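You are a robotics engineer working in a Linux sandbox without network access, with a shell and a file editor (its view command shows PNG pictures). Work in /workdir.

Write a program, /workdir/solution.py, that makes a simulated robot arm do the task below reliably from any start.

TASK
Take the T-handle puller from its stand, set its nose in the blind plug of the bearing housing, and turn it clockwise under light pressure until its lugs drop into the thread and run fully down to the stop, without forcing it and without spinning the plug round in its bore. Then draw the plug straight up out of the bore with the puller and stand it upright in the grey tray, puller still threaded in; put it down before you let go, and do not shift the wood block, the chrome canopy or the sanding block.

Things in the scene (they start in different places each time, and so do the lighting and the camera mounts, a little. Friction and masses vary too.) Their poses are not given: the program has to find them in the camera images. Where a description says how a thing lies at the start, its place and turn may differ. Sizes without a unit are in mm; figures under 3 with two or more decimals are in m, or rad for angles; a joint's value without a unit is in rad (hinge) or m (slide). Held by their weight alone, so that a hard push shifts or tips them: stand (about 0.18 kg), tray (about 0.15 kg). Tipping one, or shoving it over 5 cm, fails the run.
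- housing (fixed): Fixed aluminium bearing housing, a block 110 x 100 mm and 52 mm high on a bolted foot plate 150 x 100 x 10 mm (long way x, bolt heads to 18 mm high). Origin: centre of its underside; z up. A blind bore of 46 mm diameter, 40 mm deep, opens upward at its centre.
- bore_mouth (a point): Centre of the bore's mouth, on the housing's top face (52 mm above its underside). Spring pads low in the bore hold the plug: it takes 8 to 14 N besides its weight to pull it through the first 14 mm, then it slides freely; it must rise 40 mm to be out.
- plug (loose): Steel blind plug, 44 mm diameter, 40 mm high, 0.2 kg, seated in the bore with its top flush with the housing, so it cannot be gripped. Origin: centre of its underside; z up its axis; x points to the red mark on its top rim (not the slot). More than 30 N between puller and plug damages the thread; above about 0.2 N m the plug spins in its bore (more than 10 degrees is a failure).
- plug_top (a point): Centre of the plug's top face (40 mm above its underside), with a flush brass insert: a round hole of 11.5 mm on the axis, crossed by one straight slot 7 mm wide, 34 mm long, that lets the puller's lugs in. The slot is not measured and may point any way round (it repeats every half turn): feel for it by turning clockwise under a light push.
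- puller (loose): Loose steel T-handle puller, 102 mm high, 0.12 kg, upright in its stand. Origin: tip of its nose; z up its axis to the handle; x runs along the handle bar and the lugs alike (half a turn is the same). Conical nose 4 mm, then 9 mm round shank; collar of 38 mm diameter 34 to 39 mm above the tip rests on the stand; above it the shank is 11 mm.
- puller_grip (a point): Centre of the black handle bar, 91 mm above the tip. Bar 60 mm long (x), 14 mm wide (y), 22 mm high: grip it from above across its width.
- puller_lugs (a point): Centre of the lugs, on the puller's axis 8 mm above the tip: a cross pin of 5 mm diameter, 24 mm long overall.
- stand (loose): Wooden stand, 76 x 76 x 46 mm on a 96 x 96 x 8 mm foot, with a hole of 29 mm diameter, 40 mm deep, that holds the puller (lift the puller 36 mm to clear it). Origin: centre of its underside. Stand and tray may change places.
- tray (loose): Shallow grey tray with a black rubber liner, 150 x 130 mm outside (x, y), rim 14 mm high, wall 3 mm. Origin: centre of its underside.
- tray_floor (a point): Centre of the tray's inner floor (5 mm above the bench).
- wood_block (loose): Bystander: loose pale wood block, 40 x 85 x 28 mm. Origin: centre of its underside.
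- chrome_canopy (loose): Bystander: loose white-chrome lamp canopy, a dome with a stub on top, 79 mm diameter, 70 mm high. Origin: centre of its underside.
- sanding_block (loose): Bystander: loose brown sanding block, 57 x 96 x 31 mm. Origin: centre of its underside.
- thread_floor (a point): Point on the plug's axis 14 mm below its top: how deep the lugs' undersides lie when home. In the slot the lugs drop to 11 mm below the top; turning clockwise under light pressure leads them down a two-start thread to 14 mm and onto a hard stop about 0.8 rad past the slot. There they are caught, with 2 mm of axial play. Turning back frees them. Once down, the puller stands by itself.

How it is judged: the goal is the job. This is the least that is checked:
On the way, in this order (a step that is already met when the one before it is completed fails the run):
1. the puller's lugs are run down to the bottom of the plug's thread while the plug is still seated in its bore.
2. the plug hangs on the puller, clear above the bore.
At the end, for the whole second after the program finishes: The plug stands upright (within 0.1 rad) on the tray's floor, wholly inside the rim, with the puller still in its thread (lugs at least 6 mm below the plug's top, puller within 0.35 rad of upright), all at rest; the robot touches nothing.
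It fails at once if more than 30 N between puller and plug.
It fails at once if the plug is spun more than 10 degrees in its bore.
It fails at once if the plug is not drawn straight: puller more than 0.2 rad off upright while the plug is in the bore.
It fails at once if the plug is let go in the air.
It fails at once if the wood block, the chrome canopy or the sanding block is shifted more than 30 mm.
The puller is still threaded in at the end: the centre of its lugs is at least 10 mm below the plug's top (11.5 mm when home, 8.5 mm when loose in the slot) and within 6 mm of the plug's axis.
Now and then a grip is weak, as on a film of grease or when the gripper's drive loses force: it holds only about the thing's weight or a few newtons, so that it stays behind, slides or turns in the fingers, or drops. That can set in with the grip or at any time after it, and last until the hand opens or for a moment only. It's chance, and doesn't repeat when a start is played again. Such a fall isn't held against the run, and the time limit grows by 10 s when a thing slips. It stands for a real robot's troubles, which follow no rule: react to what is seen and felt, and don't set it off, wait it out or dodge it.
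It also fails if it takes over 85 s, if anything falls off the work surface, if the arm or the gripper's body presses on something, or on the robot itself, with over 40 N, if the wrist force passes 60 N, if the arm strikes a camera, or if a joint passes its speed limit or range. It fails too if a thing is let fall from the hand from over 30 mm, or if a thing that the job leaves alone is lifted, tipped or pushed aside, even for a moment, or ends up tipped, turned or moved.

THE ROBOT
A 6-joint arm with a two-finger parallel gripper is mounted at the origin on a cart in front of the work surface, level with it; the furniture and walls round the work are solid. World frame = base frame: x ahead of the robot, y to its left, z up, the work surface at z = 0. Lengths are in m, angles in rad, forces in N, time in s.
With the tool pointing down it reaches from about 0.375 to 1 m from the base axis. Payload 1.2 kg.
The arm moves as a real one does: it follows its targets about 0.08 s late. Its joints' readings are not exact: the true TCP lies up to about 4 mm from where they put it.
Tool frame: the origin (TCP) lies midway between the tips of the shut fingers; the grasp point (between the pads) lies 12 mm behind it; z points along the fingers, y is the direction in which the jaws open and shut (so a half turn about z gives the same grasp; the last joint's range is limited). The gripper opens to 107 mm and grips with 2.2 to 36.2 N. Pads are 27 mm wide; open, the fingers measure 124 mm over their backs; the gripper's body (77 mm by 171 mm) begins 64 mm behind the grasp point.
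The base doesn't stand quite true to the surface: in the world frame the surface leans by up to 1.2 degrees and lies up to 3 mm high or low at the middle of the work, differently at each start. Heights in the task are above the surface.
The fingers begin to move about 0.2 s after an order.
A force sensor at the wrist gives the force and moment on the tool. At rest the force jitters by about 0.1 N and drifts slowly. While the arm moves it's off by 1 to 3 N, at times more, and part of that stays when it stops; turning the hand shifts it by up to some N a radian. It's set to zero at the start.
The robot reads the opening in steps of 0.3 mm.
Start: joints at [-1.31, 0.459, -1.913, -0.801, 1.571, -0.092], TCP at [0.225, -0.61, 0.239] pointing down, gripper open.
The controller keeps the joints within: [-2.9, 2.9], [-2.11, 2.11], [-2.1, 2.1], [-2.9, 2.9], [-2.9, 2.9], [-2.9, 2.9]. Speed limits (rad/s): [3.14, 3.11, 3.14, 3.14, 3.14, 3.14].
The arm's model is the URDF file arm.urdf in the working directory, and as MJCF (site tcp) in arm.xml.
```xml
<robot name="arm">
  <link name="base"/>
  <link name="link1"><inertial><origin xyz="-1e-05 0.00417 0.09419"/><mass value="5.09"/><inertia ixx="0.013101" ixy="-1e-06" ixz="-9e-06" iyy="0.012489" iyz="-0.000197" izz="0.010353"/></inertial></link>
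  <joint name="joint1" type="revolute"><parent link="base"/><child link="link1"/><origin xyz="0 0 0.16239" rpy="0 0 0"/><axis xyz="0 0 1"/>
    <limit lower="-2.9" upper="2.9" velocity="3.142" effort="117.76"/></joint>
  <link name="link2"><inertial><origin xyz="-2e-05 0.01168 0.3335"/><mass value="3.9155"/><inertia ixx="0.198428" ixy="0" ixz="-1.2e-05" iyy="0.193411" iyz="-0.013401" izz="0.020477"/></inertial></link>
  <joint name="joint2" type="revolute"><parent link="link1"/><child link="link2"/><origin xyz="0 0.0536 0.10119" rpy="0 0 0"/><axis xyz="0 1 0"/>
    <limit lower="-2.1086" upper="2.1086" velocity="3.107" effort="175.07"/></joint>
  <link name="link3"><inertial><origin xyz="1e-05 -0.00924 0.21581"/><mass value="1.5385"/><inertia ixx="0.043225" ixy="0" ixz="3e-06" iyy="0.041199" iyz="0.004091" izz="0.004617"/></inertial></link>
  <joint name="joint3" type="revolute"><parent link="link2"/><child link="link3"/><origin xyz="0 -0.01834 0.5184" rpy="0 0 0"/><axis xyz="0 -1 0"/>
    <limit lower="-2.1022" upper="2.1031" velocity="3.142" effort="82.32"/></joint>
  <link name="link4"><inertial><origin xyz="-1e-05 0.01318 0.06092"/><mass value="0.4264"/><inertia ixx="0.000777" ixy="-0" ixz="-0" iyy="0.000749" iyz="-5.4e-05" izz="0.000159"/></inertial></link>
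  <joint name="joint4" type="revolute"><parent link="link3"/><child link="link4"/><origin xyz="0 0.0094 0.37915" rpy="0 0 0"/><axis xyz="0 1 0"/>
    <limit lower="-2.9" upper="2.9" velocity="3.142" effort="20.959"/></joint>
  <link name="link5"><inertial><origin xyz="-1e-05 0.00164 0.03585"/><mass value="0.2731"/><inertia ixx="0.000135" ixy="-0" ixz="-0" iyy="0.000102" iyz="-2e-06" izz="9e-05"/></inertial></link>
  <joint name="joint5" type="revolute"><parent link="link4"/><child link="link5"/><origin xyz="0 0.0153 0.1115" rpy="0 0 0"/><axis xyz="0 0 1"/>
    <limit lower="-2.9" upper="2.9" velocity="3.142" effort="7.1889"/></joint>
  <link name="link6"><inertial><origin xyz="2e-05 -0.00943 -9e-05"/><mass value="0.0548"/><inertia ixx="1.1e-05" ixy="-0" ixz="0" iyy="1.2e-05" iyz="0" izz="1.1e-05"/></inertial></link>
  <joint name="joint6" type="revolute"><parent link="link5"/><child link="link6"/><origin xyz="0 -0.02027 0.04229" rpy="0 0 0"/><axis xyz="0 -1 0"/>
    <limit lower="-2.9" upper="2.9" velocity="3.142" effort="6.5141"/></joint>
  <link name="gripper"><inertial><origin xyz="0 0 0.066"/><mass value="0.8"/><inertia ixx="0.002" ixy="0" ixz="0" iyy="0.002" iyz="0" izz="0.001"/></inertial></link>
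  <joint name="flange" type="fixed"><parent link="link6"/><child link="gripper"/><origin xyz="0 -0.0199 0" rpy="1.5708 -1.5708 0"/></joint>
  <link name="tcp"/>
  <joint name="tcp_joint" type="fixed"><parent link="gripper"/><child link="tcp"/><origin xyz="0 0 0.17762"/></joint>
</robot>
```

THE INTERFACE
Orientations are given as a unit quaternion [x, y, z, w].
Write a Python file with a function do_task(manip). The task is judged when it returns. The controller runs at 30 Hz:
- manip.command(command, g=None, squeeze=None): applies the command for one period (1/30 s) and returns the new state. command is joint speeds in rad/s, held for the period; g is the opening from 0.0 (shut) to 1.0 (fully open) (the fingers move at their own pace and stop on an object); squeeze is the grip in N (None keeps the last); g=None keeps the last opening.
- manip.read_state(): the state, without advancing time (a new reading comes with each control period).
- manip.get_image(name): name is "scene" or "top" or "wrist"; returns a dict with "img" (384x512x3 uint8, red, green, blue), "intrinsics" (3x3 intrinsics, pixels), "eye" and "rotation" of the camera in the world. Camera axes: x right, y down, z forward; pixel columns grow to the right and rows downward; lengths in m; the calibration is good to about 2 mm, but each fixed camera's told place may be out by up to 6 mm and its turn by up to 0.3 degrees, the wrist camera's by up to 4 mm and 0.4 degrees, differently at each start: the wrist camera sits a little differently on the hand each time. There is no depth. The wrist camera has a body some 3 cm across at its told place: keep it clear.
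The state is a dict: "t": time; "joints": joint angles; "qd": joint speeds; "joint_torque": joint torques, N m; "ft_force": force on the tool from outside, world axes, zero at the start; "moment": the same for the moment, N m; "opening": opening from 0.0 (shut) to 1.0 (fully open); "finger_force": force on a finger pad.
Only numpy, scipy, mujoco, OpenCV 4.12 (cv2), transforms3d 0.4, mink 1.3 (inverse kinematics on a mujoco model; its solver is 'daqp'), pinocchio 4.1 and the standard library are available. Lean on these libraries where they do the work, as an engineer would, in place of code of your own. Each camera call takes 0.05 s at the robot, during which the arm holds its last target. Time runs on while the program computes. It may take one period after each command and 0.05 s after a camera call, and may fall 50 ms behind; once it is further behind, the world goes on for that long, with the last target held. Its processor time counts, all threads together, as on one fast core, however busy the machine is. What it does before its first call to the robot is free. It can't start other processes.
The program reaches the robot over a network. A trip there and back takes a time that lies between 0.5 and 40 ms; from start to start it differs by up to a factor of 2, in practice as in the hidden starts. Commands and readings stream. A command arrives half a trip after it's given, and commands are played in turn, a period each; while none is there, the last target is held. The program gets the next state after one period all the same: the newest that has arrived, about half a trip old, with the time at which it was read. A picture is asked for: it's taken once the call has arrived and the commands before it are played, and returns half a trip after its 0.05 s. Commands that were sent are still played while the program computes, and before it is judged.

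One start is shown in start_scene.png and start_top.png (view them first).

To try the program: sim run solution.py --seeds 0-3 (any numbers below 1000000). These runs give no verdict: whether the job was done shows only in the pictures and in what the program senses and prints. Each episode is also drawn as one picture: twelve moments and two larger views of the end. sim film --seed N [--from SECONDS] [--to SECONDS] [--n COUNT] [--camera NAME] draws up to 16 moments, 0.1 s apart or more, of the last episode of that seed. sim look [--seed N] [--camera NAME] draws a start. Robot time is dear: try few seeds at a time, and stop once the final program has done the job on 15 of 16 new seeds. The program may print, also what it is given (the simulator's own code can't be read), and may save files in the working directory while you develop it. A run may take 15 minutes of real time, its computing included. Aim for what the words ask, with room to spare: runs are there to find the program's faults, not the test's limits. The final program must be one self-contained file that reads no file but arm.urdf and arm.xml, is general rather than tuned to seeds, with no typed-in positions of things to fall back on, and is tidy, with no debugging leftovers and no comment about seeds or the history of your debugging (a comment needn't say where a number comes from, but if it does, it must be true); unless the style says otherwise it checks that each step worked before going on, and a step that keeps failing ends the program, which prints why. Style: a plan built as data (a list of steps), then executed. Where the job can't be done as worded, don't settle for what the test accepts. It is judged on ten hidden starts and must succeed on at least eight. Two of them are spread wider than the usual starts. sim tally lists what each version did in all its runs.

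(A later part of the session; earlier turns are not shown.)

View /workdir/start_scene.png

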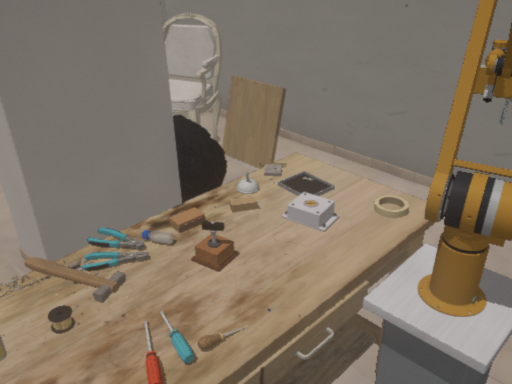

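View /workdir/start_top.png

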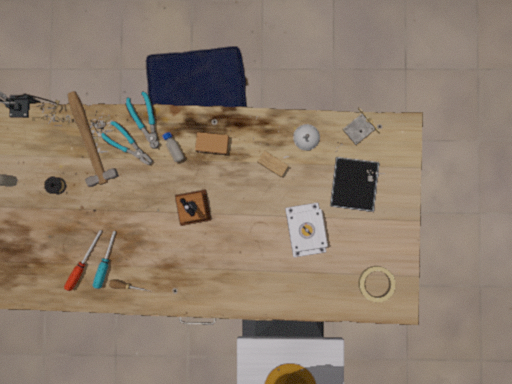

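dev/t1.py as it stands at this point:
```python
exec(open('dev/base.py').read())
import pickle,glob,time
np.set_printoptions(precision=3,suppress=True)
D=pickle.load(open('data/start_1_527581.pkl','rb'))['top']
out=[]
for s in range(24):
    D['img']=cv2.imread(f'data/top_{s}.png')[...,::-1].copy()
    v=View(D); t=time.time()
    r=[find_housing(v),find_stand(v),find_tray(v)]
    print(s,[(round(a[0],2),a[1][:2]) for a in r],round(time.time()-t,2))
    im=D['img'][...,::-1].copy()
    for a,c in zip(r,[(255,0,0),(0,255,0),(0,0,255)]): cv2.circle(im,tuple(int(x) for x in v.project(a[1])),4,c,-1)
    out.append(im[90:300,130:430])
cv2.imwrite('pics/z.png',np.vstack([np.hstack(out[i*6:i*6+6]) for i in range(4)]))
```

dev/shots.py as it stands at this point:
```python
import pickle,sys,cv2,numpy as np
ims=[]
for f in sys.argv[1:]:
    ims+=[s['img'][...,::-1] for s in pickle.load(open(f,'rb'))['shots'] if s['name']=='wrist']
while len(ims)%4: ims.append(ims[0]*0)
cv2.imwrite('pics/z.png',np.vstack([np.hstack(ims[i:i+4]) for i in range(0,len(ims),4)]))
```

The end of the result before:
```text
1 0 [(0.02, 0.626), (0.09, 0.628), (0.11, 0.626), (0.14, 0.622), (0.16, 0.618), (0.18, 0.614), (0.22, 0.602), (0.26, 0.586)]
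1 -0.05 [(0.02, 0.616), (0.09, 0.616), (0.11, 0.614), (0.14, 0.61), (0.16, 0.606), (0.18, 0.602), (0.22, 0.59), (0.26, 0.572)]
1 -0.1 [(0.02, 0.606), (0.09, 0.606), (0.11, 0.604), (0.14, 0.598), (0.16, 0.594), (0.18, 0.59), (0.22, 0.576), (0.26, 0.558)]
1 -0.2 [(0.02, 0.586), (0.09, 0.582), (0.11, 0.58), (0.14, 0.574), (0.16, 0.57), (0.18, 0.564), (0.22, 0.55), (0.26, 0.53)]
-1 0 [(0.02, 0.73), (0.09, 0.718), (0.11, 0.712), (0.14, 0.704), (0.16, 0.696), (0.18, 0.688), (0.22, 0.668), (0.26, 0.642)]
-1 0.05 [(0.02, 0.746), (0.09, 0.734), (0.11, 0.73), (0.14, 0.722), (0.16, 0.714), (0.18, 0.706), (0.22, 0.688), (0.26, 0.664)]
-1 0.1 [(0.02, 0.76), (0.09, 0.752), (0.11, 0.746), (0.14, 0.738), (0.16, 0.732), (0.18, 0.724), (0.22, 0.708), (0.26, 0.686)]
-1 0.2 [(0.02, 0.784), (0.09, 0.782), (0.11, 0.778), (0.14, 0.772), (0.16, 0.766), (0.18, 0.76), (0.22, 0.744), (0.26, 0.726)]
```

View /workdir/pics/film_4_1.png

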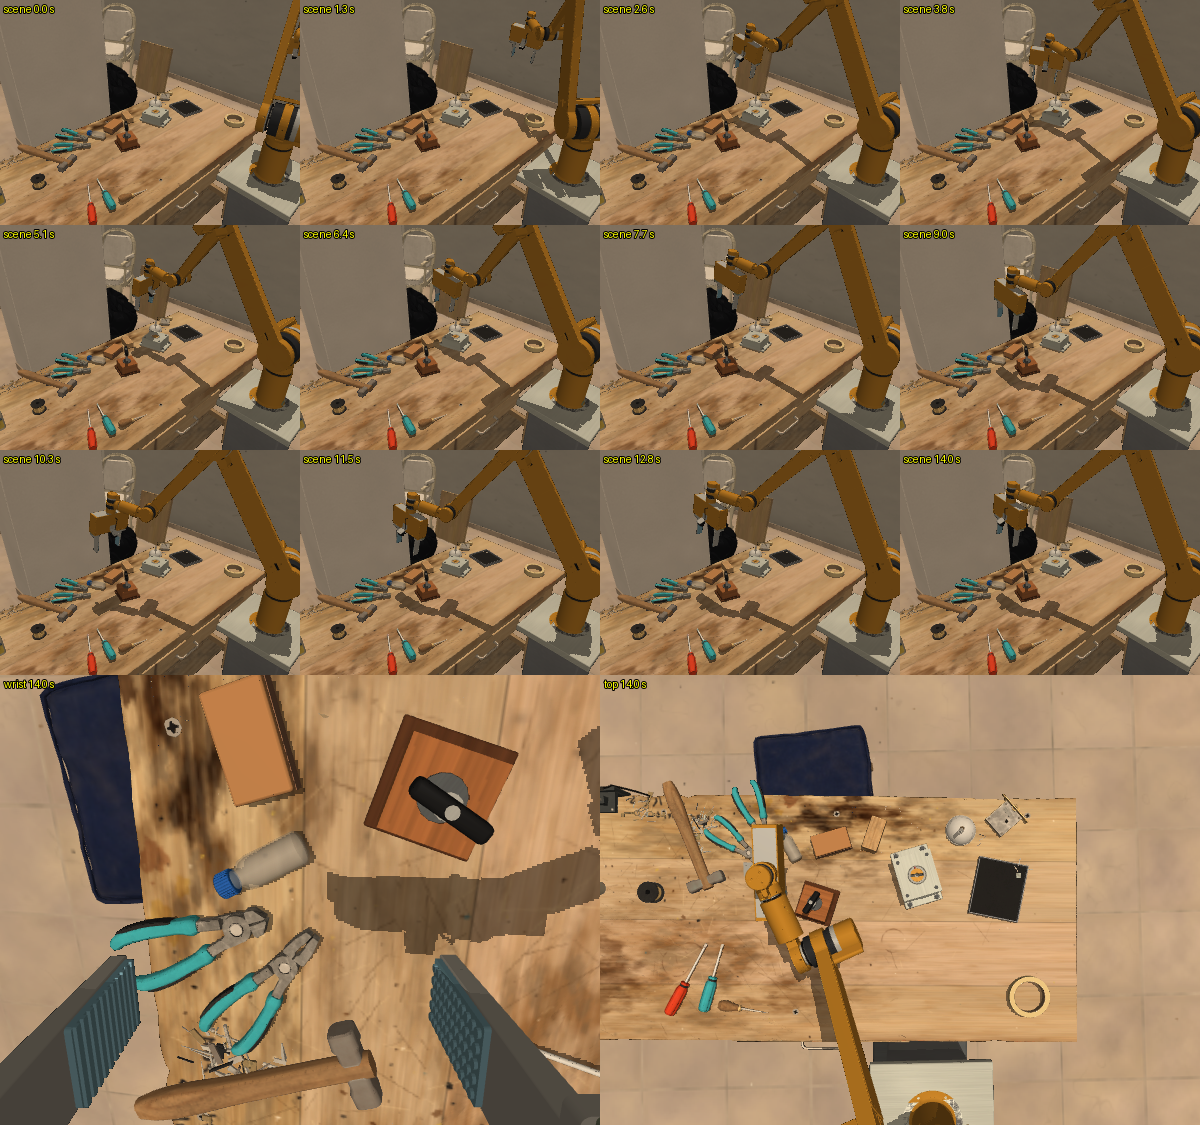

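```bash
cd /workdir; cat > dev/p2.py <<'E'
import numpy as np
def do_task(m):
    np.set_printoptions(precision=3,suppress=True,linewidth=170)
    s=m.read_state(); q=np.array(s['joints'])
    def go(q1,T):
        nonlocal q,s
        q0=q.copy();n=int(T*30)
        for i in range(1,n+1):
            u=i/n; qq=q0+(q1-q0)*(1-np.cos(np.pi*u))/2
            s=m.command((qq-q)*30); q=qq
    go(np.array([0,0.75,-1.5,4.712-2.25,-1.571,0]),2.6)
    for k in range(14):
        q4=2.5+0.03*k
        go(np.array([0,0.85,-(4.712-q4-0.85),q4,-1.571,0]),0.25); go(q.copy(),0.15)
        print(round(q4,2),(q-s['joints'])*1000,s['joint_torque'],s['ft_force'])
        if abs(q-s['joints'])[3]>0.012: break
E
sim run dev/p2.py --seeds 1
```

```text
seed 1: ran (9.04 s)
  peaks (forces smoothed over 0.04 s; joint_speed as a share of its limit): {'wrist_N': 2.57, 'joint_speed': 0.63}
  printed:
    2.5 [-0.004 -8.074 -0.837  2.213 -0.071  0.123] [ -0.611 -48.583   5.192   2.512  -0.08    0.095] [-4.914  1.613 -1.24 ]
    2.53 [-0.     3.853 -0.634  0.642 -0.003  0.026] [ -0.777 -23.318   5.475   2.127  -0.085   0.073] [-4.751  1.587 -0.187]
    2.56 [-0.006  1.24  -1.051  0.641  0.01   0.017] [ -0.793 -24.129   5.489   2.156  -0.079   0.104] [-4.739  1.5   -0.225]
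    2.59 [-0.013  0.452 -1.118  0.69   0.     0.032] [ -0.825 -25.544   5.606   2.17   -0.098   0.082] [-4.573  1.78  -0.006]
    2.62 [-0.006  0.449 -1.115  0.685  0.016  0.011] [ -0.808 -26.384   5.729   2.154  -0.058   0.104] [-4.862  1.645 -0.092]
    2.65 [-0.006  0.42  -1.114  0.676  0.004 -0.029] [ -0.846 -27.243   5.88    2.153  -0.064   0.098] [-4.655  1.886 -0.023]
    2.68 [-0.017  0.422 -1.09   0.712 -0.006 -0.015] [ -0.852 -28.065   6.016   2.154  -0.063   0.098] [-4.86   1.722 -0.213]
    2.71 [-0.004  0.44  -1.121  0.682  0.019  0.001] [ -0.888 -28.935   6.118   2.175  -0.052   0.091] [-4.703  1.521  0.151]
    2.74 [ 0.016  0.519 -1.114  0.663 -0.008  0.016] [ -0.892 -29.427   6.226   2.154  -0.049   0.093] [-4.78   1.615 -0.112]
    2.77 [-0.027  0.674 -1.116  0.673 -0.003 -0.047] [ -0.913 -29.417   6.323   2.164  -0.046   0.095] [-5.016  1.71  -0.201]
    2.8 [-0.006  0.687 -1.084  0.684  0.008 -0.038] [ -0.904 -29.282   6.42    2.15   -0.055   0.09 ] [-4.644  1.763 -0.202]
    2.83 [-0.022  0.671 -1.122  0.677  0.022 -0.044] [ -0.957 -29.135   6.522   2.177  -0.035   0.058] [-4.719  1.697 -0.149]
    2.86 [ 0.004  0.706 -1.099  0.7    0.012 -0.051] [ -0.955 -29.02    6.594   2.179  -0.037   0.042] [-4.952  1.604 -0.024]
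    2.89 [-0.033  0.699 -1.12   0.703  0.009 -0.068] [ -0.97  -28.881   6.694   2.18   -0.041   0.029] [-4.663  1.71  -0.086]
seed 1 drawn, picture: /workdir/pics/film_5_1.png
1 run
```

View /workdir/pics/film_5_1.png

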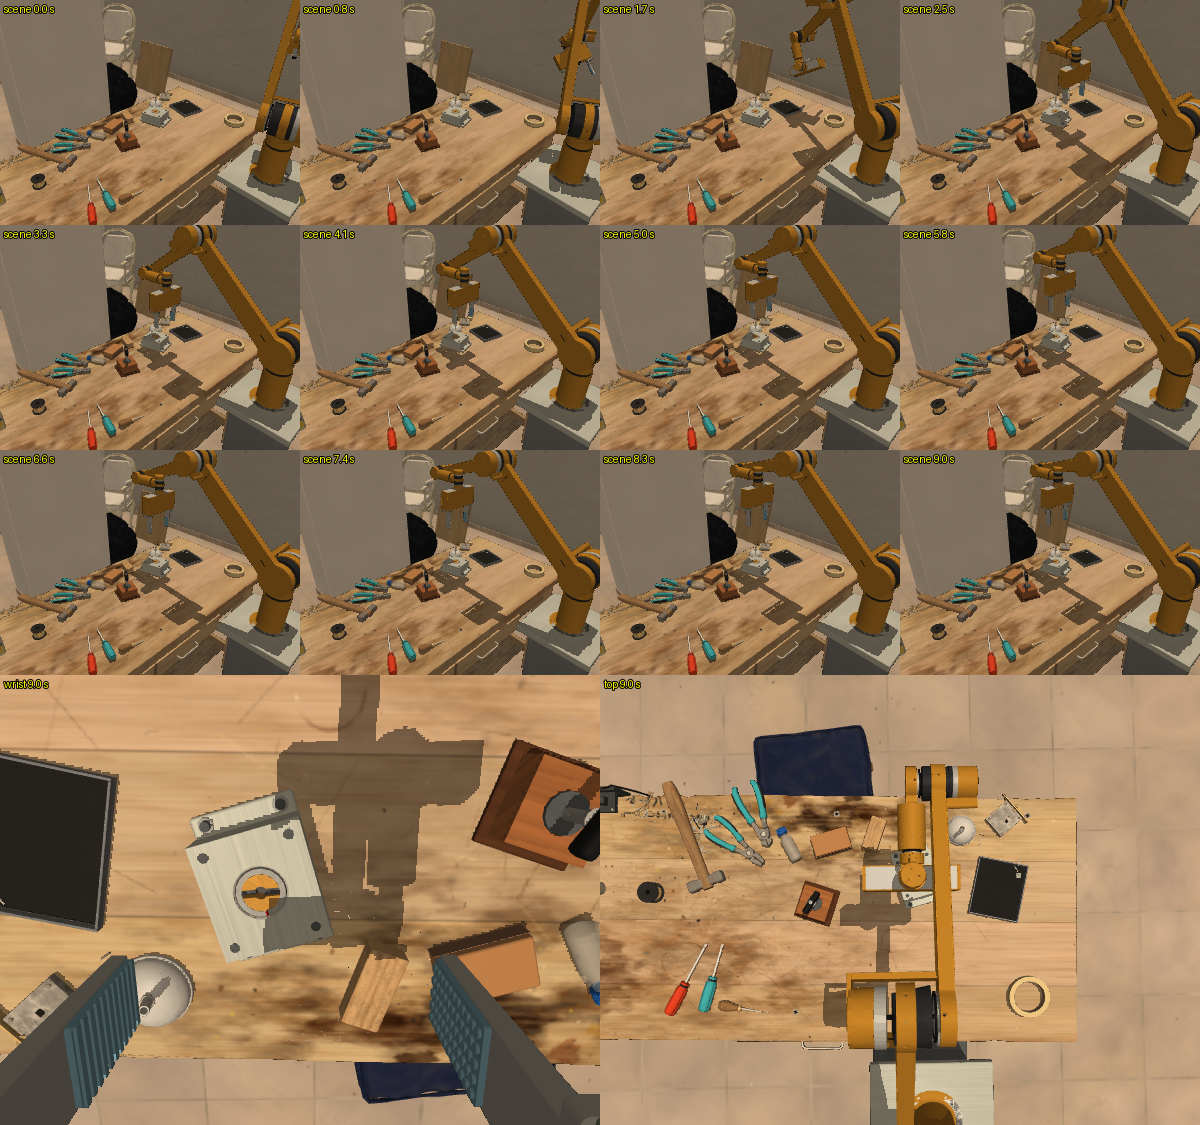

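```bash
cd /workdir; cat > dev/t2.py <<'E'
exec(open('dev/base.py').read())
import pickle
S=pickle.load(open('data/run_550003.pkl','rb'))['shots']
v=View(S[0]);H=find_housing(v)[1]; P=find_stand(v)[1]; P[2]=.114
rows=[]
for c,ss in ((H,S[2:6]),(P,S[6:10])):
    ps=[Plan(View(s),c,(.045,.045),.0002) for s in ss]
    rows.append(np.hstack([p.rgb[...,::-1] for p in ps]))
    rows.append(np.hstack([cv2.cvtColor((p.warm*170+40 if c is H else (p.light-2.5)*90),cv2.COLOR_GRAY2BGR) for p in ps]))
cv2.imwrite('pics/z.png',np.vstack(rows).clip(0,255).astype('u1'))
E
python3 dev/t2.py
```

View /workdir/pics/z.png

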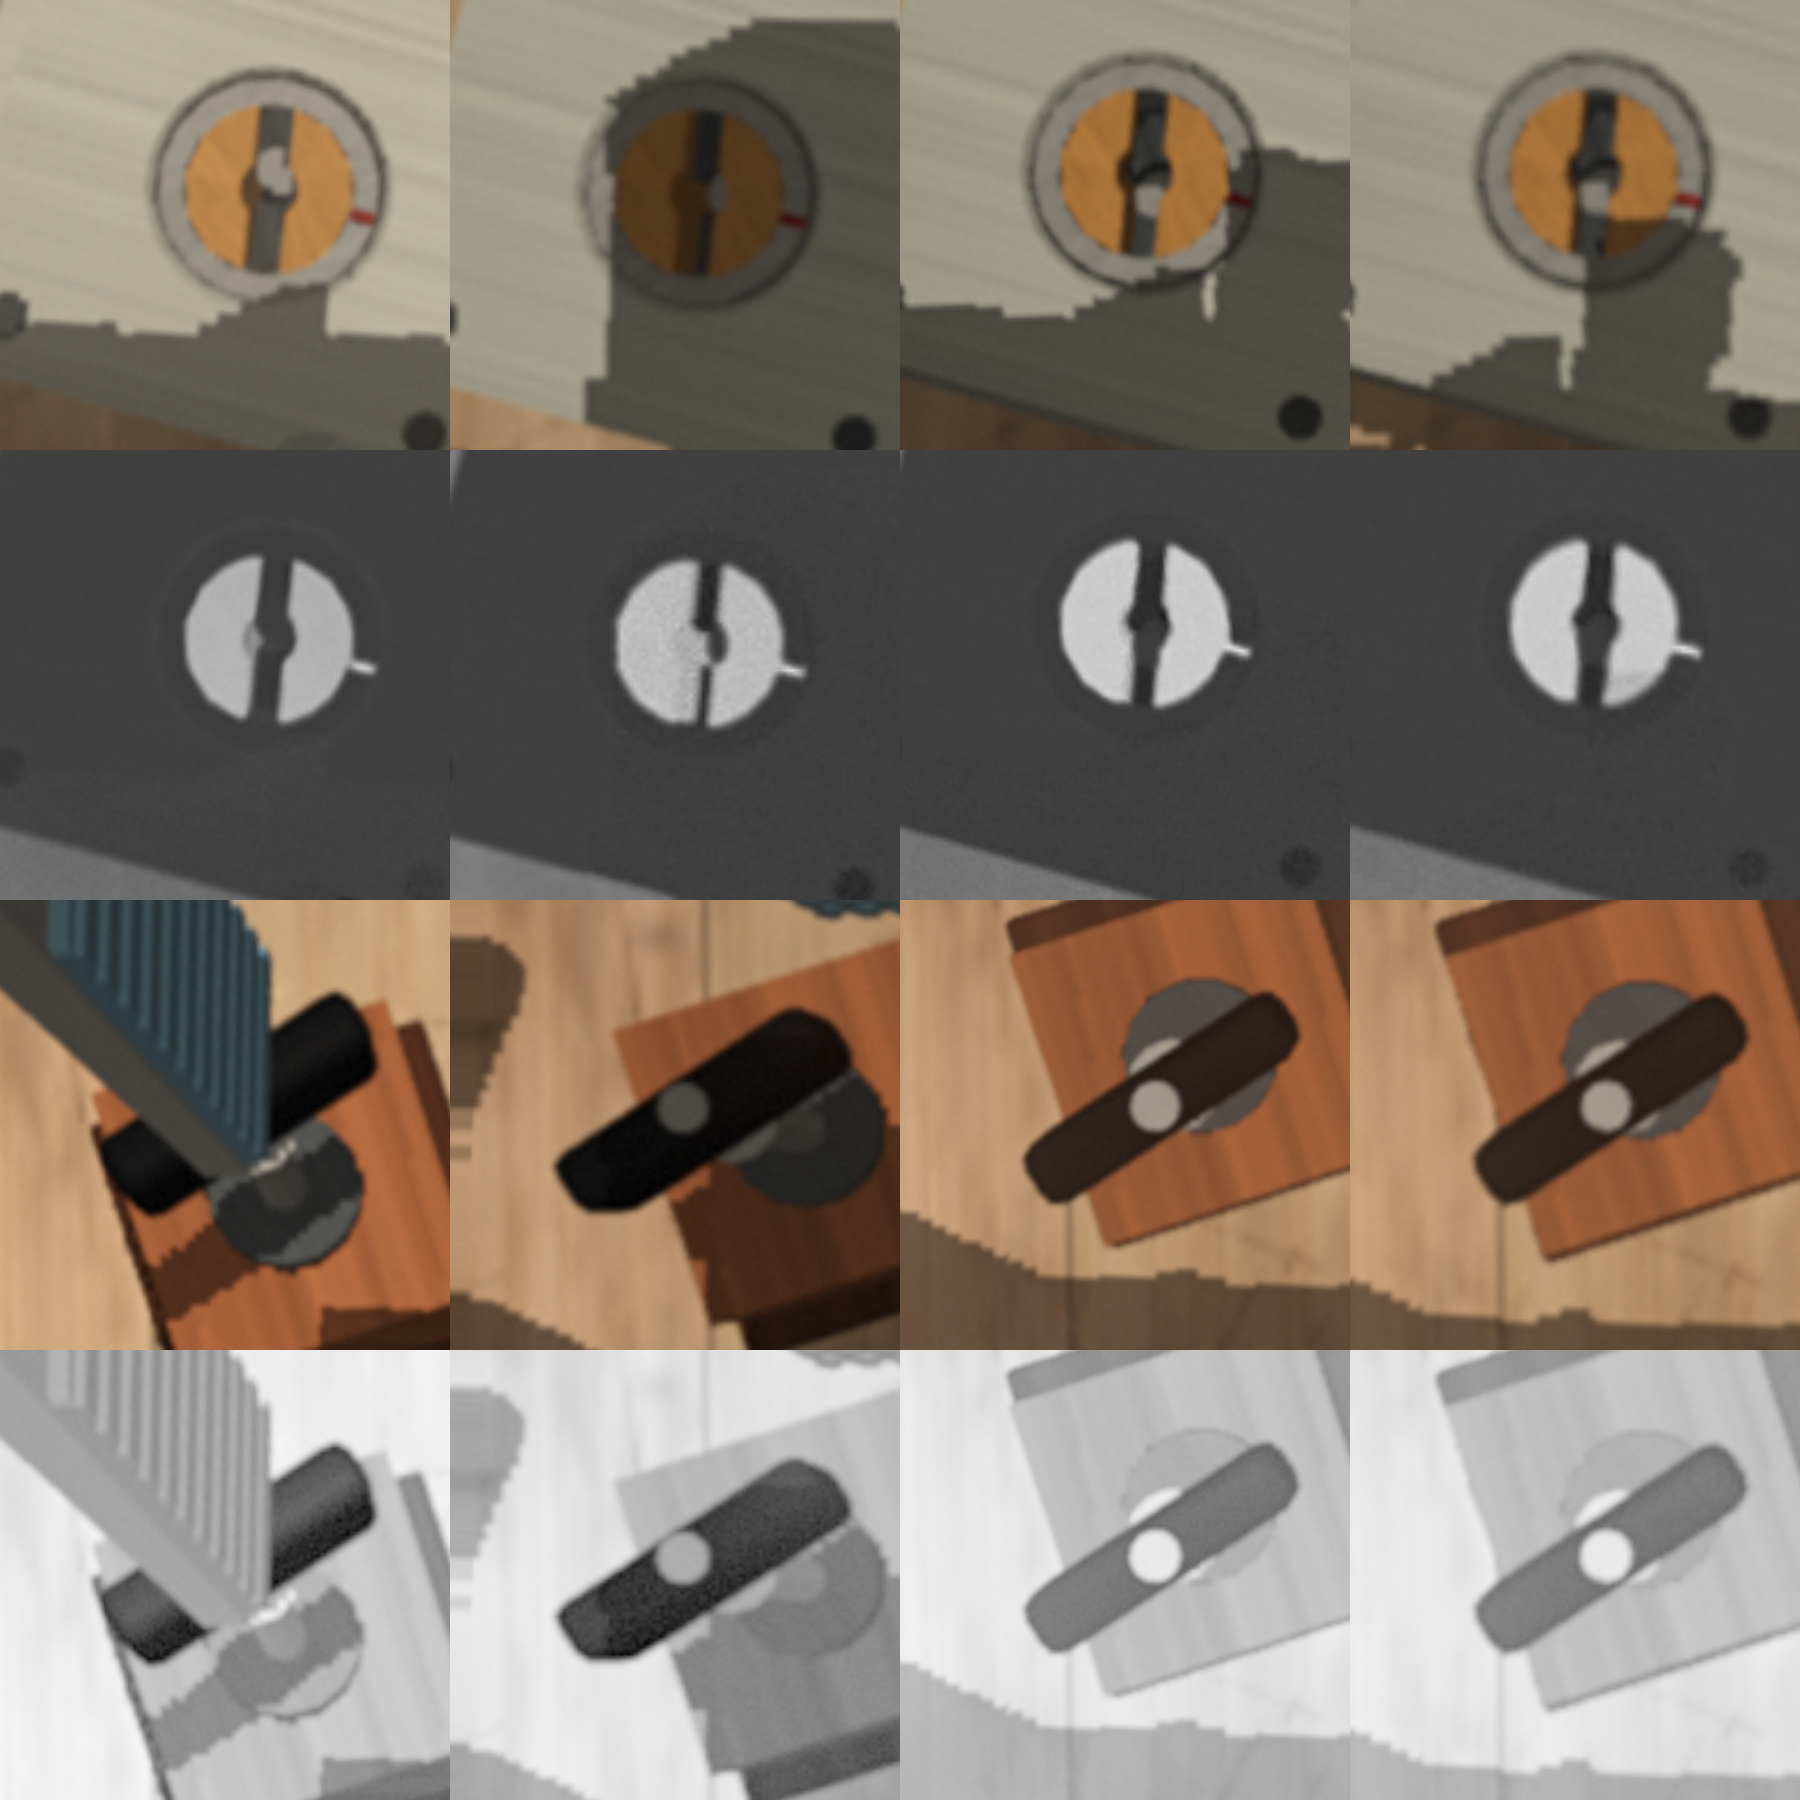

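```bash
cd /workdir; cat > dev/fine.py <<'E'

def sample(plan, layer, xy):
    cr = ((xy - plan.corner[:2]) / plan.res).astype(np.float32)
    return cv2.remap(layer, cr[..., 0], cr[..., 1], cv2.INTER_LINEAR, borderMode=cv2.BORDER_REPLICATE)

def heading(angle):
    return np.stack([np.cos(angle), np.sin(angle)], -1)

def fit_circle(plan, layer, centre, radius, slack):
    """Circle along which the layer falls outward: centre, radius and the share of the rim seen."""
    rays = heading(np.linspace(0, 2 * np.pi, 72, endpoint=False))
    fit = np.r_[centre[:2], radius]
    for reach in (slack, slack / 2):
        r = fit[2] + np.linspace(-reach, reach, 41)
        values = sample(plan, layer, fit[:2] + rays[:, None] * r[None, :, None])
        fall = -np.gradient(cv2.GaussianBlur(values, (9, 1), 2), axis=1)
        weight = np.maximum(fall - 0.6 * fall.max(1, keepdims=True), 0) + 1e-9
        rim = fit[:2] + rays * (weight @ r / weight.sum(1))[:, None]
        out = least_squares(lambda c: np.linalg.norm(rim - c[:2], axis=1) - c[2], fit, loss="cauchy", f_scale=2e-4, x_scale=1e-3)
        fit = out.x
    return np.r_[fit[:2], plan.corner[2]], fit[2], np.mean(np.abs(out.fun) < 5e-4)

def see_plug(view, guess):
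    p = Plan(view, guess, (0.05, 0.05), 0.0005)
    score, centre = p.best(p.ring(p.warm, 0.007, 0.016) - p.ring(p.warm, 0.019, 0.030))
    centre, radius, share = fit_circle(p, p.warm, centre, 0.017, 0.004)
    angles = np.radians(np.arange(360))
    ring = sample(p, p.warm, centre[:2] + heading(angles)[:, None] * np.linspace(.009, .015, 9)[None, :, None]).mean(1)
    gap = np.maximum(np.median(ring) - ring - 0.2 * np.ptp(ring), 0)
    slot = np.angle(gap @ np.exp(2j * angles)) / 2
    return centre, slot, (score, radius, share)

def see_handle(view, guess):
    p = Plan(view, guess, (0.06, 0.06), 0.001)
    cap = p.ring(p.light, 0, 0.004)
    found = []
    for yaw in np.arange(0, np.pi, np.pi / 12):
        bar = np.maximum(*[p.patch(p.light, yaw, x, (-.004, .004)) for x in ((.007, .026), (-.026, -.007))])
        found.append((*p.best(cap - 2 * bar + np.median(p.light) - np.abs(p.ring(p.warm, 0, .004))), yaw))
    score, centre, yaw = max(found, key=lambda f: f[0])
    p = Plan(view, centre, (0.04, 0.04), 0.0003)
    centre, radius, share = fit_circle(p, p.light, centre, 0.005, 0.002)
    along, across = np.meshgrid(np.linspace(-.022, .022, 45), np.linspace(-.018, .018, 91))
    def sharpness(a):
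        strip = sample(p, p.light, centre[:2] + along[..., None] * heading(a) + across[..., None] * heading(a + np.pi / 2))
        edge = np.diff(strip.mean(1))
        return edge[45:].max() - edge[:45].min()
    yaw = max(yaw + np.arange(-0.3, 0.3, 0.01), key=sharpness)
    return centre, yaw, (score, radius, share)
E
cat > dev/t3.py <<'E'
exec(open('dev/base.py').read());exec(open('dev/fine.py').read())
import pickle,time
np.set_printoptions(precision=4,suppress=True)
S=pickle.load(open('data/run_550003.pkl','rb'))['shots']
v=View(S[0]);H=find_housing(v)[1]; P=find_stand(v)[1]; P[2]=.114
for c,ss,f in ((H,S[2:6],see_plug),(P,S[6:10],see_handle)):
    for s in ss:
        t=time.time();r=f(View(s),c);print(r[0],round(r[1],3),np.array(r[2]),round(time.time()-t,3))
E
python3 dev/t3.py
cat > dev/arm.py <<'E'

OUTWARD, FOLDED = 1, -1
JOINT_RANGE = np.array([2.88, 2.09, 2.09, 2.885, 2.88, 2.88])

def down(yaw):
    return Rotation.from_euler("z", yaw).as_matrix() @ np.diag([1.0, -1.0, -1.0])

def ease(seconds):
    u = np.linspace(0, 1, int(seconds / DT) + 2)[1:]
    return u ** 3 * (10 - 15 * u + 6 * u * u)

def bearing(pos):
    return np.arctan2(pos[1], pos[0])

class Arm:
    def __init__(self, manip):
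        self.manip = manip
        self.model = mujoco.MjModel.from_xml_path("arm.xml")
        self.model.jnt_range[:] = np.column_stack([-JOINT_RANGE, JOINT_RANGE])
        self.config = mink.Configuration(self.model)
        self.limits = [mink.ConfigurationLimit(self.model, gain=1.0)]
        self.task = mink.FrameTask("tcp", "site", position_cost=1.0, orientation_cost=0.02)
        self.state = manip.read_state()
        self.q = np.array(self.state["joints"])
        self.pos, R = self.fk(self.q)
        self.yaw = np.arctan2(R[1, 0], R[0, 0])
        self.wrist = OUTWARD
    def fk(self, q):
        self.config.update(np.array(q))
        T = self.config.get_transform_frame_to_world("tcp", "site")
        return T.translation().copy(), T.rotation().as_matrix()
    def tcp(self):
        return self.fk(self.state["joints"])[0]
    def ik(self, pos, R, q, rounds=2):
        self.config.update(q)
        self.task.set_target(mink.SE3.from_rotation_and_translation(mink.SO3.from_matrix(R), pos))
        for _ in range(rounds):
            self.config.integrate_inplace(mink.solve_ik(self.config, [self.task], 1.0, "daqp", damping=1e-6, limits=self.limits), 1.0)
        return self.config.q.copy()
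    def neutral_yaw(self, pos, wrist):
        return bearing(pos) + (np.pi if wrist == FOLDED else 0)
    def solve(self, pos, yaw, wrist):
        seed = [0.55, -1.8, -0.78, 1.57] if wrist == OUTWARD else [0.8, -1.4, 2.51, -1.57]
        return self.ik(pos, down(yaw), np.r_[bearing(pos) - 0.1, seed, self.neutral_yaw(pos, wrist) - 0.1 - yaw], 10)
    def send(self, q, **grip):
        speed = (np.clip(q, -JOINT_RANGE, JOINT_RANGE) - self.q) / DT
        speed /= max(1, np.abs(speed).max() / 2.7)
        self.q = self.q + speed * DT
        self.state = self.manip.command(speed, **grip)
    def step(self, pos=None, yaw=None, **grip):
        if pos is not None: self.pos = np.array(pos, float)
        if yaw is not None: self.yaw = yaw
        self.send(self.ik(self.pos, down(self.yaw), self.q), **grip)
    def hold(self, t, **grip):
        for _ in range(round(t / DT)): self.send(self.q, **grip)
    def move(self, pos, yaw=None, v=0.3, w=1.3):
        yaw = self.yaw if yaw is None else yaw
        a, b = (np.array([np.hypot(*p[:2]), bearing(p), p[2], y]) for p, y in ((self.pos, self.yaw), (pos, yaw)))
        d = np.linalg.norm(pos - self.pos)
        for s in ease(max(d / v, abs(b[3] - a[3] - b[1] + a[1]) / w, np.sqrt(d * 4), 0.3)):
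            r, az, z, y = a + s * (b - a)
            self.step([r * np.cos(az), r * np.sin(az), z], y)
    def flip(self, pos, yaw, wrist):
        q0, q1 = self.q, self.solve(pos, yaw, wrist)
        for s in ease(np.abs(q1 - q0).max() / 1.3):
            self.send(q0 + s * (q1 - q0))
        self.pos, self.yaw, self.wrist = np.array(pos), yaw, wrist

class Sightings:
    def __init__(self):
        self.seen = []
    def add(self, name, view, point):
        self.seen.append((name, view, view.project(point), point))
    def solve(self):
        names = sorted({s[0] for s in self.seen})
        first = np.array([next(s[3] for s in self.seen if s[0] == n) for n in names])
        def errors(x):
            turn, shift, points = Rotation.from_rotvec(x[:3]).as_matrix(), x[3:6], x[6:].reshape(-1, 3)
            e = [x[:3] / 0.004, shift / 0.0025, (points - first)[:, 2] / 0.01]
            for n, v, pixel, _ in self.seen:
                c = v.K @ turn.T @ (v.R.T @ (points[names.index(n)] - v.eye) - shift)
                e.append((c[:2] / c[2] - pixel) / 0.4)
            return np.concatenate(e)
        out = least_squares(errors, np.r_[np.zeros(6), first.ravel()], x_scale=1e-3)
        print('cal', out.x, 'res px', out.fun[6 + len(names):] * .4)
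        return dict(zip(names, out.x[6:].reshape(-1, 3)))
E
cat > dev/p3.py <<'E'
def do_task(m):
    m=Rec(m)
    try: run(m)
    finally: m.save()
def run(m):
    np.set_printoptions(precision=4,suppress=True,linewidth=170)
    a=Arm(m); B=Sightings()
    v=View(m.get_image('top')); m.get_image('scene')
    H=find_housing(v)[1]; S=find_stand(v)[1]; S[2]=.114
    y0=a.neutral_yaw(H,FOLDED)-0.1
    a.flip(np.r_[H[:2],.22],y0+1.57,FOLDED)
    def look(name,f,P,z,yaw,back):
        a.move(np.r_[P[:2]-back*heading(yaw),z],yaw); a.hold(0.3)
        v=View(m.get_image('wrist')); r=f(v,P); B.add(name,v,r[0]); print(name,r[0],r[1],np.array(r[2])); return r
    H=look('plug',see_plug,H,.135,y0+1.57,.07)[0]
    slots=[look('plug',see_plug,H,.135,y0+d,0)[1] for d in (1.57,0,-1.57)]
    slot=np.angle(np.exp(2j*np.array(slots)).sum())/2
    a.move(np.r_[H[:2],.16])
    y1=a.neutral_yaw(S,FOLDED)-0.1
    a.move(np.r_[S[:2],.16],y1-.8)
    S,bar,_=look('cap',see_handle,S,.15,y1-.8,.0)
    bar=y1+(bar-y1+np.pi/2)%np.pi-np.pi/2
    look('cap',see_handle,S,.15,bar,.07); look('cap',see_handle,S,.15,bar,0)
    P=B.solve(); H,S=P['plug'],P['cap']
    a.hold(.03,g=.45)
    a.move(S-[0,0,.023],v=.08); a.hold(.2); m.get_image('wrist')
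    a.hold(1.0,g=0,squeeze=25); m.get_image('wrist'); print('grip',len(m.log),a.state['opening']*107,a.state['finger_force'])
    nose=a.tcp()[2]-(S[2]-.102); print('nose',nose)
    a.move(a.pos+[0,0,.055],v=.07); a.hold(.2); m.get_image('wrist')
    y=y0+.6+(slot+.6-y0-.6+np.pi/2)%np.pi-np.pi/2
    a.move(H+[0,0,nose+.015],y-1.6,v=.2); a.move(H+[0,0,nose+.005]);a.hold(.2); m.get_image('wrist')
    a.move(a.pos,y,w=1.0);a.hold(.3); m.get_image('wrist')
    def wrench(): return np.r_[a.state['ft_force'],a.state['moment']]
    def tare():
        w=[]
        for _ in range(8): a.hold(DT); w.append(wrench())
        return np.mean(w,0)
    z=tare(); k=0
    def pr(tag): print(tag,len(m.log),'d %.2f'%((H[2]+nose-a.tcp()[2])*1e3),'c %.2f'%((H[2]+nose-a.pos[2])*1e3),'yaw %.3f'%(y-.6-a.yaw),(wrench()-z).round(3),'%.1f %.1f'%(a.state['opening']*107,a.state['finger_force']))
    for k in range(150):
        a.step(a.pos-[0,0,.004*DT])
        if k%4==0: pr('down')
        if (wrench()-z)[2]>3: break
    for k in range(8): a.hold(DT); pr('hold')
    stall=0
    for k in range(600):
        w=wrench()-z
        vz=np.clip((w[2]-4)*.001,-.004,.004)
        om=.25*np.clip(1-w[5]/.1,-.3,1)
        a.step(a.pos+[0,0,vz*DT],a.yaw-om*DT)
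        if k%3==0: pr('turn')
        stall=stall+1 if om<.06 and abs(vz)<.002 else 0
        if stall>15 or w[2]>20: break
    m.get_image('wrist')
    for k in range(200):
        a.step(a.pos+[0,0,(.008 if k<90 else .012)*DT])
        if k%5==0: pr('pull')
        if (wrench()-z)[2]<-24: break
    a.hold(.2);m.get_image('wrist')
E
cat dev/base.py dev/fine.py dev/arm.py dev/rec.py dev/p3.py > probe.py; sim run probe.py --seeds 20
```

```text
[0.6357 0.0328 0.052 ] -1.481 [0.5478 0.0168 0.9444] 0.013
[0.6317 0.0336 0.052 ] -1.478 [0.6472 0.0167 0.9167] 0.008
[0.6308 0.0297 0.052 ] -1.497 [0.6834 0.0167 0.875 ] 0.008
[0.6307 0.0296 0.052 ] -1.501 [0.6573 0.0167 0.9444] 0.008
[0.564  0.2995 0.114 ] 2.578 [2.0447 0.0045 0.5556] 0.04
[0.5656 0.2916 0.114 ] 2.568 [2.2302 0.0054 0.9028] 0.039
[0.57   0.2911 0.114 ] 2.558 [1.8214 0.0053 1.    ] 0.042
[0.5702 0.2911 0.114 ] 2.558 [1.8143 0.0053 1.    ] 0.043
seed 20: ran (34.19 s)
  peaks (forces smoothed over 0.04 s; joint_speed as a share of its limit): {'wrist_N': 7.81, 'joint_speed': 0.76}
  printed:
    plug [ 0.4531 -0.001   0.052 ] 0.9632222881318447 [0.6025 0.0168 0.9444]
    plug [0.453  0.0001 0.052 ] 0.949466083778705 [0.6026 0.0168 0.9306]
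    plug [ 0.4541 -0.0003  0.052 ] 0.9554381379579434 [0.6194 0.0169 0.9306]
    plug [ 0.4535 -0.0014  0.052 ] 0.9617678396538293 [0.6013 0.0169 0.9722]
    cap [0.579  0.2015 0.114 ] -0.0799999999999998 [2.0151 0.0054 1.    ]
    cap [0.577  0.2014 0.114 ] -0.06999999999999978 [2.6332 0.0053 1.    ]
    cap [0.5788 0.2017 0.114 ] 3.069793265790644 [2.6359 0.0054 1.    ]
    cal [ 0.0006 -0.0009  0.004  -0.0002  0.0008  0.0008  0.5777  0.2014  0.1182  0.4533 -0.0006  0.056 ] res px [ 0.0471 -0.1506 -0.0221  0.1051 -0.0123  0.0016  0.0273 -0.0819 -0.2713 -0.0146  0.2314  0.0967 -0.0218  0.0295]
    grip 389 13.849063319595357 24.94146466255188
    nose 0.07907506854586929
    down 538 d -4.98 c -4.87 yaw -0.600 [-0.109 -0.034 -0.113 -0.001 -0.001  0.008] 13.8 24.9
    down 542 d -4.88 c -4.33 yaw -0.600 [ 0.34   0.208 -0.081  0.006 -0.005 -0.004] 13.8 24.9
    down 546 d -4.69 c -3.80 yaw -0.600 [-0.186  0.189  0.038 -0.005  0.001  0.005] 13.8 24.9
    down 550 d -4.05 c -3.27 yaw -0.600 [ 0.363 -0.048 -0.621 -0.001  0.002  0.01 ] 13.8 24.9
    down 554 d -3.23 c -2.73 yaw -0.600 [-0.297  0.041  0.006 -0.003 -0.004 -0.011] 13.8 24.9
    down 558 d -2.56 c -2.20 yaw -0.600 [-0.009  0.245  0.035  0.008  0.    -0.013] 13.8 24.9
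    down 562 d -1.98 c -1.67 yaw -0.600 [-0.116  0.021 -0.1   -0.009  0.003  0.006] 13.8 24.9
    down 566 d -1.43 c -1.13 yaw -0.600 [ 0.317 -0.033  0.008 -0.007 -0.002  0.011] 13.8 24.9
    down 570 d -0.90 c -0.60 yaw -0.600 [ 0.174  0.142  0.06  -0.001 -0.007 -0.001] 13.8 24.9
    down 574 d -0.35 c -0.07 yaw -0.600 [ 0.095  0.132 -0.001  0.006 -0.004  0.008] 13.8 24.9
    down 578 d 0.18 c 0.47 yaw -0.600 [ 0.167 -0.123  0.022  0.008 -0.004  0.006] 13.8 24.9
    down 582 d 0.72 c 1.00 yaw -0.600 [-0.094  0.271  0.179 -0.003  0.002 -0.006] 13.8 24.9
    down 586 d 1.25 c 1.53 yaw -0.600 [-0.198  0.253  0.114 -0.01   0.004  0.007] 13.8 24.9
    down 590 d 1.79 c 2.07 yaw -0.600 [-0.222  0.246 -0.109  0.007  0.016  0.001] 13.8 24.9
    down 594 d 2.32 c 2.60 yaw -0.600 [-0.126  0.006 -0.081 -0.     0.01   0.007] 13.8 24.9
    down 598 d 2.85 c 3.13 yaw -0.600 [-0.124  0.098 -0.055 -0.004  0.007 -0.   ] 13.8 24.9
    down 602 d 3.37 c 3.67 yaw -0.600 [-0.072 -0.081  0.128 -0.014 -0.002  0.008] 13.8 24.9
    down 606 d 3.92 c 4.20 yaw -0.600 [ 0.148 -0.062 -0.149  0.008 -0.005  0.001] 13.8 24.9
    down 610 d 4.45 c 4.73 yaw -0.600 [ 0.114  0.237 -0.322 -0.003 -0.002  0.008] 13.8 24.9
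    down 614 d 4.93 c 5.27 yaw -0.600 [ 0.172  0.137  1.125 -0.018 -0.042  0.01 ] 13.8 24.9
    hold 618 d 5.14 c 5.67 yaw -0.600 [ 0.031  0.261  3.787  0.003 -0.062  0.013] 13.8 24.9
    hold 619 d 5.17 c 5.67 yaw -0.600 [ 0.262  0.203  4.461 -0.003 -0.081  0.   ] 13.8 24.9
    hold 620 d 5.20 c 5.67 yaw -0.600 [ 0.364  0.13   4.748  0.005 -0.066  0.002] 13.8 24.9
    hold 621 d 5.22 c 5.67 yaw -0.600 [ 0.426  0.217  4.961  0.001 -0.069  0.008] 13.8 24.9
    hold 622 d 5.24 c 5.67 yaw -0.600 [ 0.24   0.239  5.131  0.009 -0.062  0.007] 13.8 24.9
    hold 623 d 5.25 c 5.67 yaw -0.600 [ 0.107  0.245  5.329  0.001 -0.059  0.014] 13.8 24.9
    hold 624 d 5.26 c 5.67 yaw -0.600 [ 0.208  0.326  5.49   0.003 -0.056  0.002] 13.8 24.9
    hold 625 d 5.27 c 5.67 yaw -0.600 [-0.003  0.113  5.98   0.018 -0.052  0.007] 13.8 24.9
    turn 626 d 5.28 c 5.60 yaw -0.592 [ 0.182  0.273  6.455  0.009 -0.062  0.005] 13.8 24.9
    turn 629 d 5.30 c 5.35 yaw -0.569 [ 0.588  0.43   6.869 -0.004 -0.208  0.008] 13.8 24.9
    turn 632 d 5.31 c 5.08 yaw -0.546 [ 1.373 -0.136  6.741 -0.015 -0.384  0.018] 13.8 25.0
    turn 635 d 5.32 c 4.80 yaw -0.526 [ 2.37   0.034  6.768 -0.025 -0.526  0.027] 13.8 25.0
    turn 638 d 5.30 c 4.52 yaw -0.508 [ 2.504  0.372  6.74  -0.019 -0.58   0.04 ] 13.8 25.0
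    turn 641 d 5.30 c 4.26 yaw -0.492 [ 2.576  0.161  6.28   0.017 -0.534  0.051] 13.8 25.0
    turn 644 d 5.20 c 4.10 yaw -0.476 [ 2.051  0.305  3.989  0.045 -0.401  0.025] 13.8 25.0
    turn 647 d 5.04 c 4.18 yaw -0.456 [ 1.658  0.077  2.195  0.011 -0.253  0.011] 13.8 24.9
    turn 650 d 4.98 c 4.38 yaw -0.433 [ 1.547  0.031  1.77   0.003 -0.212 -0.003] 13.8 24.9
    turn 653 d 4.96 c 4.64 yaw -0.409 [ 1.262 -0.109  0.922 -0.01  -0.182 -0.   ] 13.8 24.9
    turn 656 d 4.97 c 4.96 yaw -0.384 [ 1.832 -0.265  1.139  0.006 -0.158 -0.001] 13.8 24.9
    turn 659 d 4.97 c 5.26 yaw -0.360 [ 1.654 -0.23   0.972  0.015 -0.127  0.005] 13.8 24.9
    turn 662 d 5.00 c 5.57 yaw -0.335 [ 0.966  0.293  1.024  0.025 -0.086 -0.009] 13.8 24.9
    turn 665 d 5.07 c 5.84 yaw -0.310 [ 1.442 -0.013  1.467  0.038 -0.057 -0.009] 13.8 24.9
    turn 668 d 5.21 c 6.07 yaw -0.287 [ 1.419  0.131  2.59   0.037 -0.069 -0.   ] 13.8 24.9
    turn 671 d 5.43 c 6.10 yaw -0.263 [ 1.615 -0.03   4.547  0.057 -0.122 -0.008] 13.8 24.9
    turn 674 d 5.60 c 6.05 yaw -0.239 [ 1.171  0.005  4.015  0.084 -0.067 -0.007] 13.8 24.9
    turn 677 d 5.80 c 6.02 yaw -0.214 [ 1.393  0.322  4.459  0.123 -0.026 -0.008] 13.8 24.9
    turn 680 d 6.05 c 6.04 yaw -0.189 [ 0.795  0.04   2.182  0.12   0.093 -0.017] 13.8 24.9
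    turn 683 d 6.32 c 6.24 yaw -0.164 [ 0.76   0.238  1.722  0.145  0.124 -0.025] 13.8 24.9
    turn 686 d 6.50 c 6.47 yaw -0.139 [ 0.401  0.345  1.48   0.175  0.153 -0.029] 13.8 24.9
    turn 689 d 6.69 c 6.71 yaw -0.114 [ 0.59  -0.063  1.346  0.179  0.18  -0.029] 13.8 24.9
    turn 692 d 6.95 c 6.99 yaw -0.089 [ 1.058  0.141  0.931  0.182  0.22  -0.033] 13.8 24.9
    turn 695 d 7.25 c 7.34 yaw -0.064 [ 1.324 -0.066  0.334  0.137  0.208 -0.04 ] 13.8 25.0
    turn 698 d 7.57 c 7.69 yaw -0.039 [ 1.096 -0.349  0.643  0.112  0.216 -0.02 ] 13.8 25.0
    turn 701 d 7.90 c 8.05 yaw -0.014 [ 1.482 -0.671  0.624  0.03   0.233 -0.035] 13.8 25.0
    turn 704 d 8.20 c 8.42 yaw 0.011 [ 1.093 -0.911  0.318  0.014  0.245 -0.021] 13.8 25.0
    turn 707 d 8.54 c 8.78 yaw 0.036 [ 0.956 -0.351  0.377  0.007  0.264 -0.031] 13.8 25.0
    turn 710 d 8.88 c 9.14 yaw 0.061 [ 0.441 -0.706  1.009  0.081  0.285 -0.029] 13.8 25.0
    turn 713 d 9.21 c 9.46 yaw 0.086 [ 0.445  0.084  0.961  0.183  0.342 -0.025] 13.8 25.0
    turn 716 d 9.51 c 9.77 yaw 0.111 [ 0.527  0.365  1.003  0.318  0.39  -0.018] 13.8 25.0
    turn 719 d 9.74 c 10.06 yaw 0.135 [0.724 0.893 2.007 0.436 0.409 0.019] 13.8 25.0
    turn 722 d 9.82 c 10.16 yaw 0.150 [ 0.517 -0.12   4.169  0.415  0.386  0.087] 13.8 25.0
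    turn 725 d 9.83 c 10.13 yaw 0.149 [0.215 0.637 4.799 0.482 0.493 0.13 ] 13.8 25.0
    turn 728 d 9.84 c 10.05 yaw 0.143 [-0.068  0.666  5.018  0.517  0.521  0.097] 13.8 25.0
    turn 731 d 9.85 c 9.93 yaw 0.145 [-0.052  0.95   5.259  0.563  0.555  0.085] 13.8 25.0
    turn 734 d 9.86 c 9.80 yaw 0.150 [0.039 0.909 5.404 0.61  0.576 0.106] 13.8 25.0
    turn 737 d 9.88 c 9.66 yaw 0.146 [0.185 1.12  5.419 0.622 0.54  0.115] 13.8 25.0
    turn 740 d 9.87 c 9.51 yaw 0.145 [0.094 1.358 5.501 0.64  0.525 0.082] 13.8 25.0
    turn 743 d 9.86 c 9.37 yaw 0.148 [0.047 1.219 5.203 0.667 0.511 0.093] 13.8 25.0
    turn 746 d 9.86 c 9.23 yaw 0.146 [0.331 1.434 5.381 0.695 0.517 0.107] 13.8 25.0
    turn 749 d 9.83 c 9.11 yaw 0.145 [0.385 1.637 4.03  0.705 0.531 0.087] 13.8 25.0
    pull 750 d 9.76 c 8.84 yaw 0.145 [-0.052  1.615  2.475  0.726  0.565  0.089] 13.8 25.0
    pull 755 d 9.39 c 7.51 yaw 0.145 [-0.1    1.164 -5.453  0.627  0.627  0.074] 13.8 25.0
    pull 760 d 7.36 c 6.18 yaw 0.145 [ 1.514 -0.948  0.676  0.091  0.15  -0.043] 13.8 25.0
    pull 765 d 5.32 c 4.84 yaw 0.145 [ 1.046 -1.375 -1.095 -0.084  0.345 -0.036] 13.8 25.0
    pull 770 d 4.13 c 3.51 yaw 0.145 [ 1.217 -1.098 -0.839 -0.074  0.208 -0.046] 13.8 25.0
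    pull 775 d 2.80 c 2.18 yaw 0.145 [ 2.252 -1.563 -0.201 -0.016 -0.004 -0.046] 13.8 25.0
    pull 780 d 1.47 c 0.84 yaw 0.145 [ 2.252 -1.151  0.025 -0.002 -0.01  -0.03 ] 13.8 25.0
    pull 785 d 0.18 c -0.49 yaw 0.145 [ 2.348 -1.09  -0.218 -0.013 -0.023 -0.035] 13.8 25.0
    pull 790 d -1.14 c -1.82 yaw 0.145 [ 2.338 -1.488 -0.297  0.002 -0.021 -0.036] 13.8 25.0
    pull 795 d -2.47 c -3.16 yaw 0.145 [ 2.091 -1.005 -0.151 -0.014 -0.019 -0.032] 13.8 25.0
    pull 800 d -3.81 c -4.49 yaw 0.145 [ 1.835 -1.233 -0.412 -0.016 -0.016 -0.043] 13.8 25.0
    pull 805 d -5.14 c -5.82 yaw 0.145 [ 2.452 -1.035 -0.136 -0.021 -0.02  -0.049] 13.8 25.0
    pull 810 d -6.47 c -7.16 yaw 0.145 [ 2.321 -0.961 -0.395 -0.012 -0.021 -0.045] 13.8 25.0
    pull 815 d -7.81 c -8.49 yaw 0.145 [ 2.302 -1.303  0.106 -0.01  -0.02  -0.029] 13.8 25.0
    pull 820 d -9.14 c -9.82 yaw 0.145 [ 2.512 -0.907 -0.156 -0.01  -0.021 -0.044] 13.8 25.0
    pull 825 d -10.47 c -11.16 yaw 0.145 [ 2.452 -1.217 -0.465 -0.005 -0.015 -0.047] 13.8 25.0
    pull 830 d -11.81 c -12.49 yaw 0.145 [ 2.53  -0.849  0.022 -0.017 -0.02  -0.028] 13.8 25.0
    pull 835 d -13.14 c -13.82 yaw 0.145 [ 1.837 -1.109 -0.076 -0.01  -0.012 -0.045] 13.8 25.0
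    pull 840 d -14.47 c -15.29 yaw 0.145 [ 2.102 -1.106  0.038 -0.009 -0.017 -0.04 ] 13.8 25.0
    pull 845 d -16.25 c -17.29 yaw 0.145 [ 1.941 -0.737 -0.174 -0.016 -0.03  -0.032] 13.8 25.0
    pull 850 d -18.31 c -19.29 yaw 0.145 [ 2.302 -1.061 -0.042 -0.013 -0.017 -0.031] 13.8 25.0
    pull 855 d -20.31 c -21.29 yaw 0.145 [ 2.244 -1.148 -0.413 -0.013 -0.021 -0.039] 13.8 25.0
    pull 860 d -22.30 c -23.29 yaw 0.145 [ 2.234 -1.302 -0.362 -0.017 -0.018 -0.036] 13.8 25.0
    pull 865 d -24.29 c -25.29 yaw 0.145 [ 2.423 -1.02  -0.032 -0.013 -0.016 -0.038] 13.8 25.0
    pull 870 d -26.29 c -27.29 yaw 0.145 [ 2.247 -1.378  0.039 -0.014 -0.011 -0.044] 13.8 25.0
    pull 875 d -28.30 c -29.29 yaw 0.145 [ 1.871 -1.079 -0.406 -0.018 -0.02  -0.044] 13.8 25.0
    pull 880 d -30.28 c -31.29 yaw 0.145 [ 2.15  -0.954 -0.472 -0.014 -0.013 -0.041] 13.8 25.0
    pull 885 d -32.28 c -33.29 yaw 0.145 [ 2.196 -1.184 -0.506 -0.019 -0.01  -0.036] 13.8 25.0
    pull 890 d -34.28 c -35.29 yaw 0.145 [ 2.206 -0.957 -0.525 -0.021 -0.008 -0.037] 13.8 25.0
    pull 895 d -36.30 c -37.29 yaw 0.145 [ 2.301 -1.228 -0.211 -0.015 -0.024 -0.029] 13.8 25.0
    pull 900 d -38.31 c -39.29 yaw 0.145 [ 1.993 -0.93  -0.435 -0.022 -0.019 -0.044] 13.8 25.0
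    pull 905 d -40.29 c -41.29 yaw 0.145 [ 2.203 -0.953 -0.363 -0.007 -0.018 -0.035] 13.8 25.0
    pull 910 d -42.28 c -43.29 yaw 0.145 [ 2.331 -1.364 -0.27  -0.009 -0.008 -0.028] 13.8 25.0
    pull 915 d -44.30 c -45.29 yaw 0.145 [ 1.96  -1.21  -0.11  -0.025 -0.014 -0.035] 13.8 25.0
    pull 920 d -46.30 c -47.29 yaw 0.145 [ 2.173 -1.043 -0.122 -0.011 -0.022 -0.045] 13.8 25.0
    pull 925 d -48.29 c -49.29 yaw 0.145 [ 2.043 -1.045 -0.354 -0.015 -0.027 -0.041] 13.8 25.0
    pull 930 d -50.30 c -51.29 yaw 0.145 [ 2.164 -1.274 -0.348 -0.016 -0.017 -0.034] 13.8 25.0
    pull 935 d -52.29 c -53.29 yaw 0.145 [ 2.018 -1.294 -0.093 -0.015 -0.017 -0.034] 13.8 25.0
    pull 940 d -54.30 c -55.29 yaw 0.145 [ 2.314 -1.116 -0.52  -0.004 -0.014 -0.037] 13.8 25.0
    pull 945 d -56.30 c -57.29 yaw 0.145 [ 1.895 -0.925  0.112 -0.011 -0.021 -0.041] 13.8 25.0
    saved data/run_516626.pkl
seed 20 drawn, picture: /workdir/pics/film_6_20.png
1 run
```

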